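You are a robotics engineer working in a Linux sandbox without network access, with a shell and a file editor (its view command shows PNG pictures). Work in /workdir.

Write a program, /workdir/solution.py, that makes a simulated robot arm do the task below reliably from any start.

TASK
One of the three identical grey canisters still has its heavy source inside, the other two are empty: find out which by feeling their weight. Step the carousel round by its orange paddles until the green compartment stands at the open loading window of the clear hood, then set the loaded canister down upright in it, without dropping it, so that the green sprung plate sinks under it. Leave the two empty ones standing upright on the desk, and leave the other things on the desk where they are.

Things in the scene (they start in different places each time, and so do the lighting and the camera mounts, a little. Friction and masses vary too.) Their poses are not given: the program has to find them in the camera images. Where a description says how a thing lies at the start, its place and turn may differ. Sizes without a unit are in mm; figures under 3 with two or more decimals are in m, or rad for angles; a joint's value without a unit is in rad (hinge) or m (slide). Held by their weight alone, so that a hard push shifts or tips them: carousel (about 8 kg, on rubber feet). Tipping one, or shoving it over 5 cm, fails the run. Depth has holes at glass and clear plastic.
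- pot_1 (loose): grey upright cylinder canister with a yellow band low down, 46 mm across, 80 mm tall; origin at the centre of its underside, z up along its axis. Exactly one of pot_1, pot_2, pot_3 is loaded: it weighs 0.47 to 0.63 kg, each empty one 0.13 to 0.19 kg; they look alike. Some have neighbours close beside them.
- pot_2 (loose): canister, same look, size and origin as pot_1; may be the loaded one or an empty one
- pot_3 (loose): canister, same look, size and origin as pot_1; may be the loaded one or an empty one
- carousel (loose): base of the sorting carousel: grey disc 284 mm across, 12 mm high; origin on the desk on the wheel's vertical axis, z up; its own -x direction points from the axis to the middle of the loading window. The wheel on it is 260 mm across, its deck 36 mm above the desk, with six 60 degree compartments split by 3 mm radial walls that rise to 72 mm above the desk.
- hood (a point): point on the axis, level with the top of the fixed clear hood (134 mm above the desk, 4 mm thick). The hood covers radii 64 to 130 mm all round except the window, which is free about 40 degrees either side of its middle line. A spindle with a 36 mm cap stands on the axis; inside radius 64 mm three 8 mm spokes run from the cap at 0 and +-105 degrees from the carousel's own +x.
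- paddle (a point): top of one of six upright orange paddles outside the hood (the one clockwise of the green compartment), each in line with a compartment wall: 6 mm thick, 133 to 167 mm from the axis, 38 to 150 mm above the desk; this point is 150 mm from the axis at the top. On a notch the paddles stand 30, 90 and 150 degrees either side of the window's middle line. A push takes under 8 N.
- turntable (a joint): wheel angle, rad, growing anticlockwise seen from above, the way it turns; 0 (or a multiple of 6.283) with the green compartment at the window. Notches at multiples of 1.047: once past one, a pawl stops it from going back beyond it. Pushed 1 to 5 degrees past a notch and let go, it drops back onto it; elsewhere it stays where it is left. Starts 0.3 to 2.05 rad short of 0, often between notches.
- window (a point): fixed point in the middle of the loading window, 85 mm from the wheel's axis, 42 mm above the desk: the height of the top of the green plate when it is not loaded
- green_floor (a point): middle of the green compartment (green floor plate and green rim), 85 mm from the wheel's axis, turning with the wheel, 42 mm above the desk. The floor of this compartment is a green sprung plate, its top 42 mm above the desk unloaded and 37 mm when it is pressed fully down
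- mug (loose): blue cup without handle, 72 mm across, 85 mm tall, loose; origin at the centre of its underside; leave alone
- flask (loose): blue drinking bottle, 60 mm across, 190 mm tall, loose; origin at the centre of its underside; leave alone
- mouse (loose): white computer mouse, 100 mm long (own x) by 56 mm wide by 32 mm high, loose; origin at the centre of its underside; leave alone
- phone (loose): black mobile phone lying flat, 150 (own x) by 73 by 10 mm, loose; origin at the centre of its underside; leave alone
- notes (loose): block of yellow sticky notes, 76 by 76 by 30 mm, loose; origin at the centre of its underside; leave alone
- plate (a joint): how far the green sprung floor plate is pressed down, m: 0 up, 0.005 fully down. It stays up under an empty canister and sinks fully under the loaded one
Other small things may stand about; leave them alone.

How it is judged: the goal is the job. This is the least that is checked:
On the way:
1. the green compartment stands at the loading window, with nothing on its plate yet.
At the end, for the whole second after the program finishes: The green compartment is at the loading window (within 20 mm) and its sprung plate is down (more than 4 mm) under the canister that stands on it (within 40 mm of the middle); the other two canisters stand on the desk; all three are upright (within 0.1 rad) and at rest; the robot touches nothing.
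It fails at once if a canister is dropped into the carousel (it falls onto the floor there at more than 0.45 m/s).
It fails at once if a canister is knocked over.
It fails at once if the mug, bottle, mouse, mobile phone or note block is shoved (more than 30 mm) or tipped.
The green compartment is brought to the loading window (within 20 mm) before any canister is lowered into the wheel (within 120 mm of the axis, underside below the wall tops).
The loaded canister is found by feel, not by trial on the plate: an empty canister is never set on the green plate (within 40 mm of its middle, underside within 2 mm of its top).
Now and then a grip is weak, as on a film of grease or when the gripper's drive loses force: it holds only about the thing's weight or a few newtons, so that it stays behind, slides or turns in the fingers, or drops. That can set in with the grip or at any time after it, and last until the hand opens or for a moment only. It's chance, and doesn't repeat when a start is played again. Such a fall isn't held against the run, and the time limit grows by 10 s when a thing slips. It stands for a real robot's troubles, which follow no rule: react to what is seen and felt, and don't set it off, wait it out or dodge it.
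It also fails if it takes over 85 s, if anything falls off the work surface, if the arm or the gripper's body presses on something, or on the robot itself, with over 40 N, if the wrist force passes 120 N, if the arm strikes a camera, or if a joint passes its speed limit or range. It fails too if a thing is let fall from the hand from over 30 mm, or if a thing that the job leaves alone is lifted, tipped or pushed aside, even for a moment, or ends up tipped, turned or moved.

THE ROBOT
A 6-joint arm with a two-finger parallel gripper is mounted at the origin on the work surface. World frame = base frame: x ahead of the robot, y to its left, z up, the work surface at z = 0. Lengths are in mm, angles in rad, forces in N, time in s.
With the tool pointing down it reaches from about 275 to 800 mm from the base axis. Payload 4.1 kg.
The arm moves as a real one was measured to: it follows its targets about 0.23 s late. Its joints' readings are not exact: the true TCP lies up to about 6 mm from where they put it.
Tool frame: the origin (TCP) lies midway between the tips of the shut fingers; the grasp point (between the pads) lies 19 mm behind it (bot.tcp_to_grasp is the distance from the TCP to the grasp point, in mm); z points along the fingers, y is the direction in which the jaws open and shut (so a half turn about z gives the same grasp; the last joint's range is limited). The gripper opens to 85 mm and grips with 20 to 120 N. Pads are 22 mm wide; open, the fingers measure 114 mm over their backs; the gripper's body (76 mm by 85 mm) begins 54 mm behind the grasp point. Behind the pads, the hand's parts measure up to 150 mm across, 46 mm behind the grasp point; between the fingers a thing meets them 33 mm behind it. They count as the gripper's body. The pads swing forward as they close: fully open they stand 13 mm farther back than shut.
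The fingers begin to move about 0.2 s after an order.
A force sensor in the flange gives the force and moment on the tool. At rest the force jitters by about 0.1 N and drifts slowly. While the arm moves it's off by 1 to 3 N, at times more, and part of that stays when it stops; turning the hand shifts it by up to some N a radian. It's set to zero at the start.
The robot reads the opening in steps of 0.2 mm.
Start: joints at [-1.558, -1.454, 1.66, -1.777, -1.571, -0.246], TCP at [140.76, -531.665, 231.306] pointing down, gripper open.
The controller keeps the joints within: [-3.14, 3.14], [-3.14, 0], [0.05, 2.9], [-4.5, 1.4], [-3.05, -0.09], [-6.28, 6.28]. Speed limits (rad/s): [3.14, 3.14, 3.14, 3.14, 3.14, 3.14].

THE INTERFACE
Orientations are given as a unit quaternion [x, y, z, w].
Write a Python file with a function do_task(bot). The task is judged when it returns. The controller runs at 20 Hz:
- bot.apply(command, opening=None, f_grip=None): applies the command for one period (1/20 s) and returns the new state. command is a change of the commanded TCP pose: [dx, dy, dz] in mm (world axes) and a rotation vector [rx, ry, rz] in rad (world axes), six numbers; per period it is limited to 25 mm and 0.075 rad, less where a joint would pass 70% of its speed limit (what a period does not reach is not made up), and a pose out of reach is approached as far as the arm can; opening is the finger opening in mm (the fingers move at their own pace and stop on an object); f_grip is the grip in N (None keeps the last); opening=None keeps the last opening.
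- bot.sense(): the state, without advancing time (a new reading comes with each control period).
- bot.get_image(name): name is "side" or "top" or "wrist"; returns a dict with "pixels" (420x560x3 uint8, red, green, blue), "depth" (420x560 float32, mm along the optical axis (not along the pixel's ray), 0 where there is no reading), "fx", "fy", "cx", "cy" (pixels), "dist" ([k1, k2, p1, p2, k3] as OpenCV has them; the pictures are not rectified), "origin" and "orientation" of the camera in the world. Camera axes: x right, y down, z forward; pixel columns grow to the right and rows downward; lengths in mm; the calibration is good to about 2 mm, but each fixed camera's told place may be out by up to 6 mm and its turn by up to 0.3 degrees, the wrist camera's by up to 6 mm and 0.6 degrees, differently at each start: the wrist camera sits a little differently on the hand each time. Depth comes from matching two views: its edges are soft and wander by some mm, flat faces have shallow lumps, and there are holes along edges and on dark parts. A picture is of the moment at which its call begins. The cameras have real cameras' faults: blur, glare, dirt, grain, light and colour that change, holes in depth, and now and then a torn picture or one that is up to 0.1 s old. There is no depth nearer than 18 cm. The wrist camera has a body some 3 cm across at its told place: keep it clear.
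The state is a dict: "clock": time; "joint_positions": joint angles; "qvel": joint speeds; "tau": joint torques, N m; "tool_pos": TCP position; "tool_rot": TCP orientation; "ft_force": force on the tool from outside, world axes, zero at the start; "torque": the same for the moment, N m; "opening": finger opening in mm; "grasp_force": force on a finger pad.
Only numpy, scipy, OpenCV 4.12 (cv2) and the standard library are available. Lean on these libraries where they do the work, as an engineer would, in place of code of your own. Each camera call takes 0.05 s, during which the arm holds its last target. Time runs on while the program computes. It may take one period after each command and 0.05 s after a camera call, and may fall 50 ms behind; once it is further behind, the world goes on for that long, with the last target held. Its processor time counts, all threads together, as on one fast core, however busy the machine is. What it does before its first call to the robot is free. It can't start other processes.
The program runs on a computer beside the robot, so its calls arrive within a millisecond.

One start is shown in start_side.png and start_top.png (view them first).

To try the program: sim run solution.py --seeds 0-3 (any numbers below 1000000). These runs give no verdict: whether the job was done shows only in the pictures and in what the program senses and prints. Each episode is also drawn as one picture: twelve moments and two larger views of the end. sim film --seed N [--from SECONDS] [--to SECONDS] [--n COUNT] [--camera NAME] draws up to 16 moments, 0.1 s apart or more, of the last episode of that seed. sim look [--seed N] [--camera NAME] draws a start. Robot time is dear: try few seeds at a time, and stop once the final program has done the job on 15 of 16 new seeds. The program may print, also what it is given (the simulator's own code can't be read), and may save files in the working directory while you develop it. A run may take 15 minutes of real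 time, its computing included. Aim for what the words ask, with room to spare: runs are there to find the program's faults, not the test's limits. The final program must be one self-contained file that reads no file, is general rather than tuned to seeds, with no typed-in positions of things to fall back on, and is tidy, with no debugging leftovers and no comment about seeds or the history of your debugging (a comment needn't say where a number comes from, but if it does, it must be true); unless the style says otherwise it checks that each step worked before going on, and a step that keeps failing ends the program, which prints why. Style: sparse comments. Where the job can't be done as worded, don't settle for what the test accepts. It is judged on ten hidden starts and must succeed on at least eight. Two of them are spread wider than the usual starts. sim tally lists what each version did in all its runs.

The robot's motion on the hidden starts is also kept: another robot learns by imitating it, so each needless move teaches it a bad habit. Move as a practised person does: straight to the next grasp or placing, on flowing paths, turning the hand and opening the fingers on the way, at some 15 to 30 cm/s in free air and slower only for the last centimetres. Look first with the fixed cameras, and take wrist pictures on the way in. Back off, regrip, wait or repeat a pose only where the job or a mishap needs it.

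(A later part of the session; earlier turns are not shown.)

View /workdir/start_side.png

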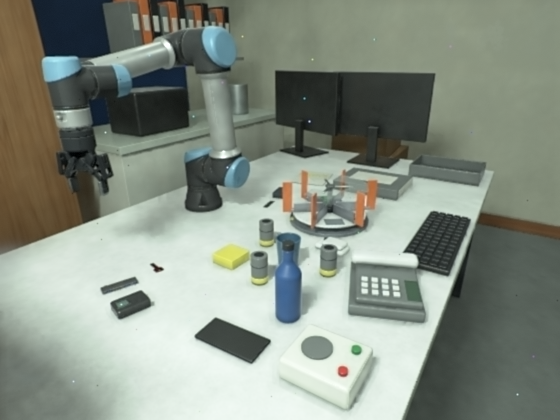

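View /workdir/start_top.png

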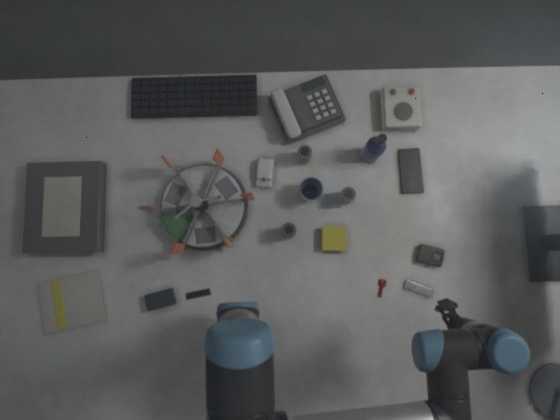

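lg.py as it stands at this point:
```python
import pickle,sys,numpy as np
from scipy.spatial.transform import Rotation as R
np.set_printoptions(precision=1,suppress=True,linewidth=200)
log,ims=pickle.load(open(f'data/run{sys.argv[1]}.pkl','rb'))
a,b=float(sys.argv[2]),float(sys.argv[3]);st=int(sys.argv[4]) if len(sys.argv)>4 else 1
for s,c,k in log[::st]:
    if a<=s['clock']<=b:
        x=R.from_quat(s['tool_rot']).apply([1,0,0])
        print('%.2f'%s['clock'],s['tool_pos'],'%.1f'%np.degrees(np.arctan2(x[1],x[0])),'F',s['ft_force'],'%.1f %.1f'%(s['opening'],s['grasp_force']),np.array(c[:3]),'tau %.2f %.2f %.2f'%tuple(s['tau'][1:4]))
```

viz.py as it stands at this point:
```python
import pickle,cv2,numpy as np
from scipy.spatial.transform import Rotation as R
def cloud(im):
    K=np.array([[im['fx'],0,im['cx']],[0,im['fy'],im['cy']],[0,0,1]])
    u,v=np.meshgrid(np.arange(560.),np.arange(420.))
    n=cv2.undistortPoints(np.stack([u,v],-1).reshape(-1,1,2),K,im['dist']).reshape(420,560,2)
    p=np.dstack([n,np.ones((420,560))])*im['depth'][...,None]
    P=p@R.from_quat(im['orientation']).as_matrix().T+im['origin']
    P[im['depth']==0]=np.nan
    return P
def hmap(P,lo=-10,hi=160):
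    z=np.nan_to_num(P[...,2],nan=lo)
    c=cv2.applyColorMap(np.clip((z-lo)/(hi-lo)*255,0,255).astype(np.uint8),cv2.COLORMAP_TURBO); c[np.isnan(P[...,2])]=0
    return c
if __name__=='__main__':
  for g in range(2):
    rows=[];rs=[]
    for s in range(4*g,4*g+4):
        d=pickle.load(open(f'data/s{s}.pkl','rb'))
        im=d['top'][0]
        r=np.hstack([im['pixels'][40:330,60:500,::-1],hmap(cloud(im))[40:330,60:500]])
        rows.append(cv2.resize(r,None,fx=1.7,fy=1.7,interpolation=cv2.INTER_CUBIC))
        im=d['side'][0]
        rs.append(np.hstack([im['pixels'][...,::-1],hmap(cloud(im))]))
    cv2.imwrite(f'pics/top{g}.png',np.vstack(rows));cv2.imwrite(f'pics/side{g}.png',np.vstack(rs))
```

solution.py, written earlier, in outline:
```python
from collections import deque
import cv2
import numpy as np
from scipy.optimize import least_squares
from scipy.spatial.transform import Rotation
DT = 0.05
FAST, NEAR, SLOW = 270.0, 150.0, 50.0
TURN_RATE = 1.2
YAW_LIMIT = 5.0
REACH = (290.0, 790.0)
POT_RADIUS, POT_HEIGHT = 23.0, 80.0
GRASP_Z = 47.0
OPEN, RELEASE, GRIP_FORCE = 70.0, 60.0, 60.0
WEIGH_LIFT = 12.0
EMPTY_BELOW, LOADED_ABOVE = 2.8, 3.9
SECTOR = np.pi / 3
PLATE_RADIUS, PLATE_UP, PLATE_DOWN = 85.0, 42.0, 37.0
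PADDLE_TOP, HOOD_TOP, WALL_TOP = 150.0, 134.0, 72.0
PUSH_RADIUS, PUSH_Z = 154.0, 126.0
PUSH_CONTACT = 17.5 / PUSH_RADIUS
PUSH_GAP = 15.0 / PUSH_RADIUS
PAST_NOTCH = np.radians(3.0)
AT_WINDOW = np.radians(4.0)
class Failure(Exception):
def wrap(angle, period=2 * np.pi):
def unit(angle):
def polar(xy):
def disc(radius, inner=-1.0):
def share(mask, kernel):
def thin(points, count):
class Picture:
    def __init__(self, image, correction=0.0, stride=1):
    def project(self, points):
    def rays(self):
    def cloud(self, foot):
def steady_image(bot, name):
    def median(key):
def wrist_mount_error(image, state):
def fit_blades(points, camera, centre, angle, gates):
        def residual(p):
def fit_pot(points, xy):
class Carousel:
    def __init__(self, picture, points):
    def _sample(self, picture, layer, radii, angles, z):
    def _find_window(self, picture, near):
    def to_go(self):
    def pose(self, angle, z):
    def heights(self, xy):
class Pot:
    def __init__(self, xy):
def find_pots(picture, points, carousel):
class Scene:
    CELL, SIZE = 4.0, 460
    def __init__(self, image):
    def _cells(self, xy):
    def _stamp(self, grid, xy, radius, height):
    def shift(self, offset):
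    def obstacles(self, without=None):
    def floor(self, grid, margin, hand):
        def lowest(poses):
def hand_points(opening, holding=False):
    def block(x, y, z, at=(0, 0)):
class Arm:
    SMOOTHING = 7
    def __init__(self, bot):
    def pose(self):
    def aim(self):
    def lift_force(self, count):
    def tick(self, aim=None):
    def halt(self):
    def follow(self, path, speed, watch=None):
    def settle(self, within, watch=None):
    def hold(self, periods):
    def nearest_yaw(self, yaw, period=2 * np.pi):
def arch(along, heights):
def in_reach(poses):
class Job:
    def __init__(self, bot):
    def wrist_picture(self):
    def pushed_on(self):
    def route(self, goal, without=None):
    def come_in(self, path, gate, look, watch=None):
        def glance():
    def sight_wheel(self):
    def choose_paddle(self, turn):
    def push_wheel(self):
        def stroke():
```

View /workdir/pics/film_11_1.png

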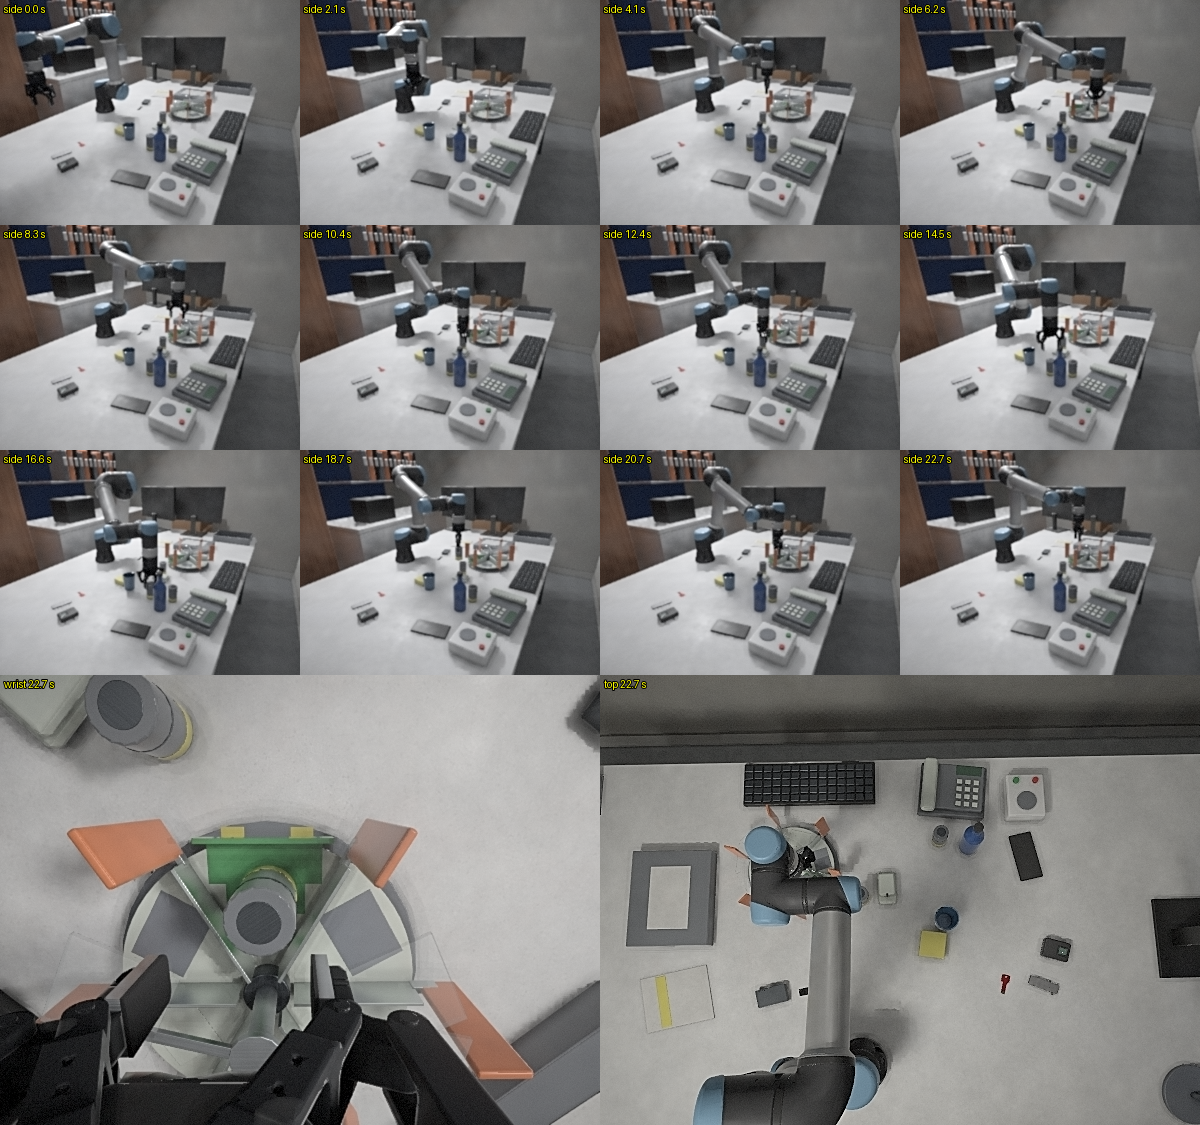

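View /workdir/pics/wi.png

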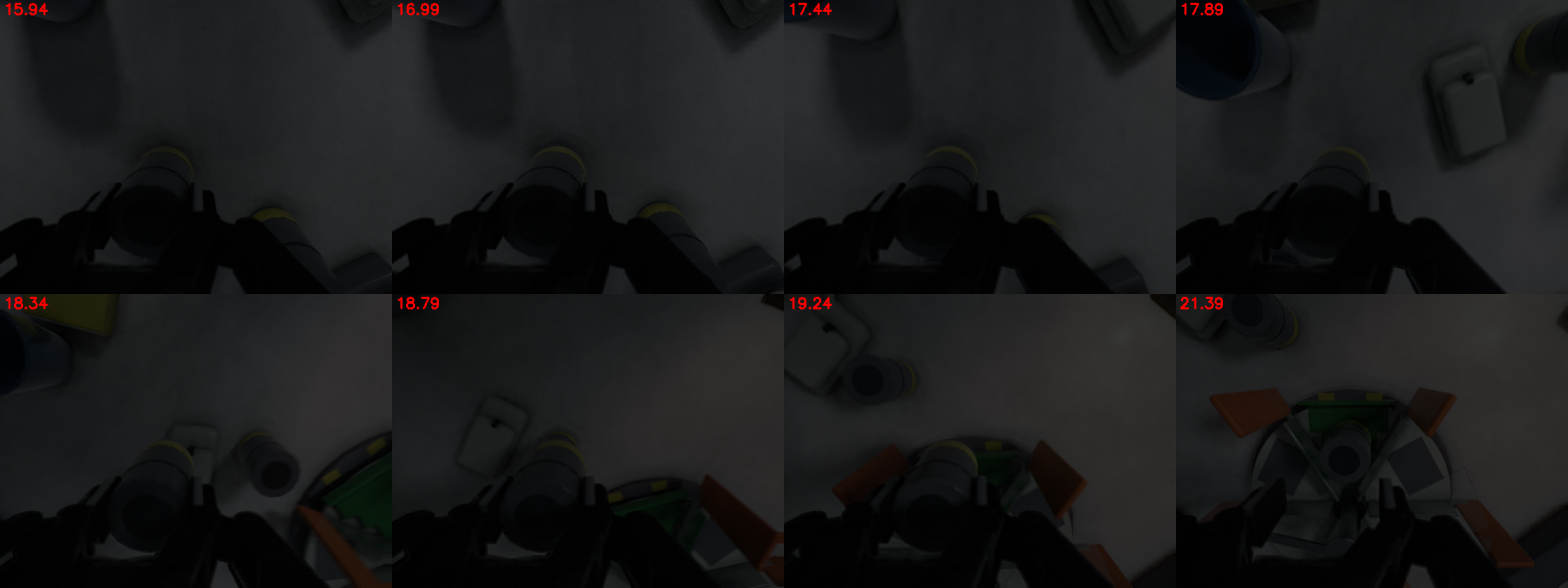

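```bash
cd /workdir; python3 lg.py 0 4.3 6.1 | cut -c1-75; cat > t2.py <<'E'
import pickle,numpy as np,cv2,sys
import solution as S
from viz import hmap,cloud
out=[]
for seed in (0,1):
    log,ims=pickle.load(open(f'data/run{seed}.pkl','rb'))
    m=S.wrist_mount_error(ims[3][2],ims[3][1])
    h=[(s,im) for n,s,im in ims if n=='wrist' and 40<s['opening']<50][2:]
    def g(p):
        x=np.log(p.pixels.mean(axis=2,dtype=np.float32)+4)
        return np.tanh((cv2.GaussianBlur(x,(0,0),1.3)-cv2.GaussianBlur(x,(0,0),3.5))*25)
    S.Hold._grey=staticmethod(g)
    H=S.Hold(S.Picture(h[0][1],m),h[0][0]);print(H.u,H.v,H.per_mm)
    print([H.slide(S.Picture(im,m)) for s,im in h])
    for s,im in (h[0],h[-1]):
        p=im['pixels'][...,::-1].astype(float);p=np.clip(p/np.median(p)*150,0,255).astype(np.uint8)
        cv2.rectangle(p,(H.u-42,H.v-52),(H.u+34,H.v+12),(0,0,255))
        out.append(np.vstack([x[170:400,120:340] for x in (p,cv2.cvtColor((g(S.Picture(im))*127+128).astype(np.uint8),cv2.COLOR_GRAY2BGR),hmap(cloud(im)))]))
cv2.imwrite('pics/t.png',cv2.resize(np.hstack(out),None,fx=1.7,fy=1.7))
E
python3 t2.py
```

View /workdir/pics/t.png

```text
4.33 [432.7 151.1 133.2] 24.2 F [-11.3  -7.9  -0.3] 0.0 0.0 [ 1.9 -3.4  0. 
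4.38 [433.4 149.4 131.9] 24.9 F [-11.9  -7.7  -0.4] 0.0 0.0 [ 2.3 -4.   0. 
4.43 [434.5 147.3 131.1] 25.9 F [-11.2  -7.7  -0.1] 0.0 0.0 [ 2.9 -4.5  0. 
4.48 [436.  144.6 130.5] 27.0 F [-11.3  -7.5  -0.3] 0.0 0.0 [ 3.4 -5.   0. 
4.53 [437.8 141.5 130.2] 28.4 F [-10.7  -7.7  -0.6] -0.0 0.2 [ 4.  -5.4  0.
4.58 [440.  137.9 129.9] 30.0 F [-13.   -7.9   1.2] -0.0 1.0 [ 4.6 -5.8  0.
4.63 [442.8 133.7 129.7] 31.9 F [-13.   -8.    0.6] -0.0 1.0 [ 4.8 -5.6  0.
4.68 [446.  129.2 129.6] 34.0 F [-14.  -10.7   1.3] -0.0 1.0 [ 5.1 -5.4  0.
4.73 [449.7 124.3 129.5] 36.3 F [-12.9 -10.1   1.2] -0.0 1.0 [ 5.4 -5.1  0.
4.78 [453.8 119.2 129.5] 38.7 F [-14.2 -10.5   0.2] -0.0 1.0 [ 5.6 -4.9  0.
4.83 [458.3 114.1 129.5] 41.3 F [-13.4 -10.8  -0. ] -0.0 1.0 [ 5.8 -4.6  0.
4.88 [463.1 109.  129.5] 43.9 F [-12.9 -12.    1.2] -0.0 1.0 [ 6.  -4.3  0.
4.93 [468.2 104.1 129.5] 46.5 F [-12.6 -10.9   0.8] -0.0 1.0 [ 5.6 -3.7  0.
4.98 [473.6  99.3 129.5] 49.2 F [-11.9 -12.9   1.3] -0.0 1.0 [ 5.1 -3.1  0.
5.03 [479.   94.8 129.5] 51.9 F [-11.9 -13.2   0.1] -0.0 1.0 [ 4.5 -2.6  0.
5.08 [484.4  90.7 129.5] 54.4 F [-11.9 -12.4  -0.7] -0.0 1.0 [ 4.  -2.1  0.
5.13 [489.6  87.  129.5] 56.8 F [-12.3 -12.3  -0.9] -0.0 0.9 [ 3.1 -1.6  0.
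5.18 [494.4  83.8 129.6] 59.0 F [-10.4 -12.7  -0.3] -0.0 0.9 [ 2.2 -1.   0.
5.23 [498.8  80.9 129.5] 60.9 F [ -8.5 -14.5  -0.5] -0.0 0.0 [ 1.2 -0.5  0.
5.28 [502.6  78.5 129.5] 62.5 F [ -8.3 -14.5  -0.7] -0.0 0.0 [ 0.9 -0.4  0.
5.33 [505.7  76.7 129.5] 63.9 F [ -9.  -14.   -0.6] 0.0 0.0 [ 0.6 -0.3  0. 
5.38 [507.9  75.4 129.4] 64.9 F [-15.2 -10.1   3.2] -0.0 3.6 [ 0.3 -0.1  0.
5.43 [509.6  74.5 129.3] 65.8 F [-16.2 -10.2   4.2] -0.0 4.4 [0. 0. 0.] tau
5.48 [511.1  73.8 129.4] 66.4 F [-12.9 -10.3   2.9] -0.0 2.6 [0. 0. 0.] tau
5.53 [512.3  73.2 129.5] 66.8 F [ -9.7 -12.2   0.5] -0.0 1.0 [0. 0. 0.] tau
5.58 [513.1  72.7 129.4] 67.1 F [-10.2 -11.9   0.6] -0.0 1.0 [0. 0. 0.] tau
5.63 [513.6  72.5 129.4] 67.4 F [-11.1 -10.8   1. ] -0.0 1.4 [0. 0. 0.] tau
5.68 [513.8  72.3 129.4] 67.5 F [-11.3 -10.8   1.7] -0.0 1.8 [0. 0. 0.] tau
5.73 [514.   72.3 129.4] 67.6 F [-11.6 -10.9   2.3] -0.0 2.1 [0. 0. 0.] tau
5.78 [514.1  72.2 129.4] 67.7 F [-12.3 -10.6   2. ] -0.0 2.3 [-0.8  0.3  1.
5.83 [514.1  72.2 129.4] 67.7 F [-11.9 -10.2   0.5] -0.0 2.2 [-1.5  0.7  3.
5.88 [513.9  72.3 129.8] 67.6 F [-10.7 -11.9  -2.8] -0.0 1.5 [-1.6  0.7  5.
5.93 [513.4  72.3 130.9] 67.4 F [ -8.8 -13.8  -1.8] -0.0 0.5 [-1.6  0.7  7.
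5.98 [512.8  72.5 133.3] 67.1 F [ -8.2 -13.8  -0.7] -0.0 0.1 [-1.6  0.7  9.
6.03 [511.8  72.9 137. ] 66.7 F [ -8.1 -14.3  -1.3] -0.0 0.1 [-1.6  0.7 10.
6.08 [510.7  73.4 142. ] 66.2 F [ -8.5 -13.5  -2.1] -0.0 0.1 [-1.6  0.7 12.
226 326 [ 0.38520525 -1.50602663]
[(1.0, 0, 0, np.float64(0.0)), (0.98, 0, 0, np.float64(0.0)), (0.98, 0, 0, np.float64(0.0)), (0.95, 0, 0, np.float64(0.0)), (0.89, 0, 0, np.float64(0.0)), (0.81, 0, 0, np.float64(0.0)), (0.75, 0, 0, np.float64(0.0)), (0.69, 0, 1, np.float64(-0.6232265960511094)), (0.63, -1, 2, np.float64(-1.4058595074773876))]
210 323 [ 0.49504947 -1.4689896 ]
[(1.0, 0, 0, np.float64(0.0)), (0.46, 0, 0, np.float64(0.0)), (0.43, 0, 0, np.float64(0.0)), (0.43, 1, -1, np.float64(0.8173264494456409)), (0.48, -1, 1, np.float64(-0.8173264494456409)), (0.37, -1, 1, np.float64(-0.8173264494456409)), (0.3, -1, 2, np.float64(-1.4286401819109449))]
```

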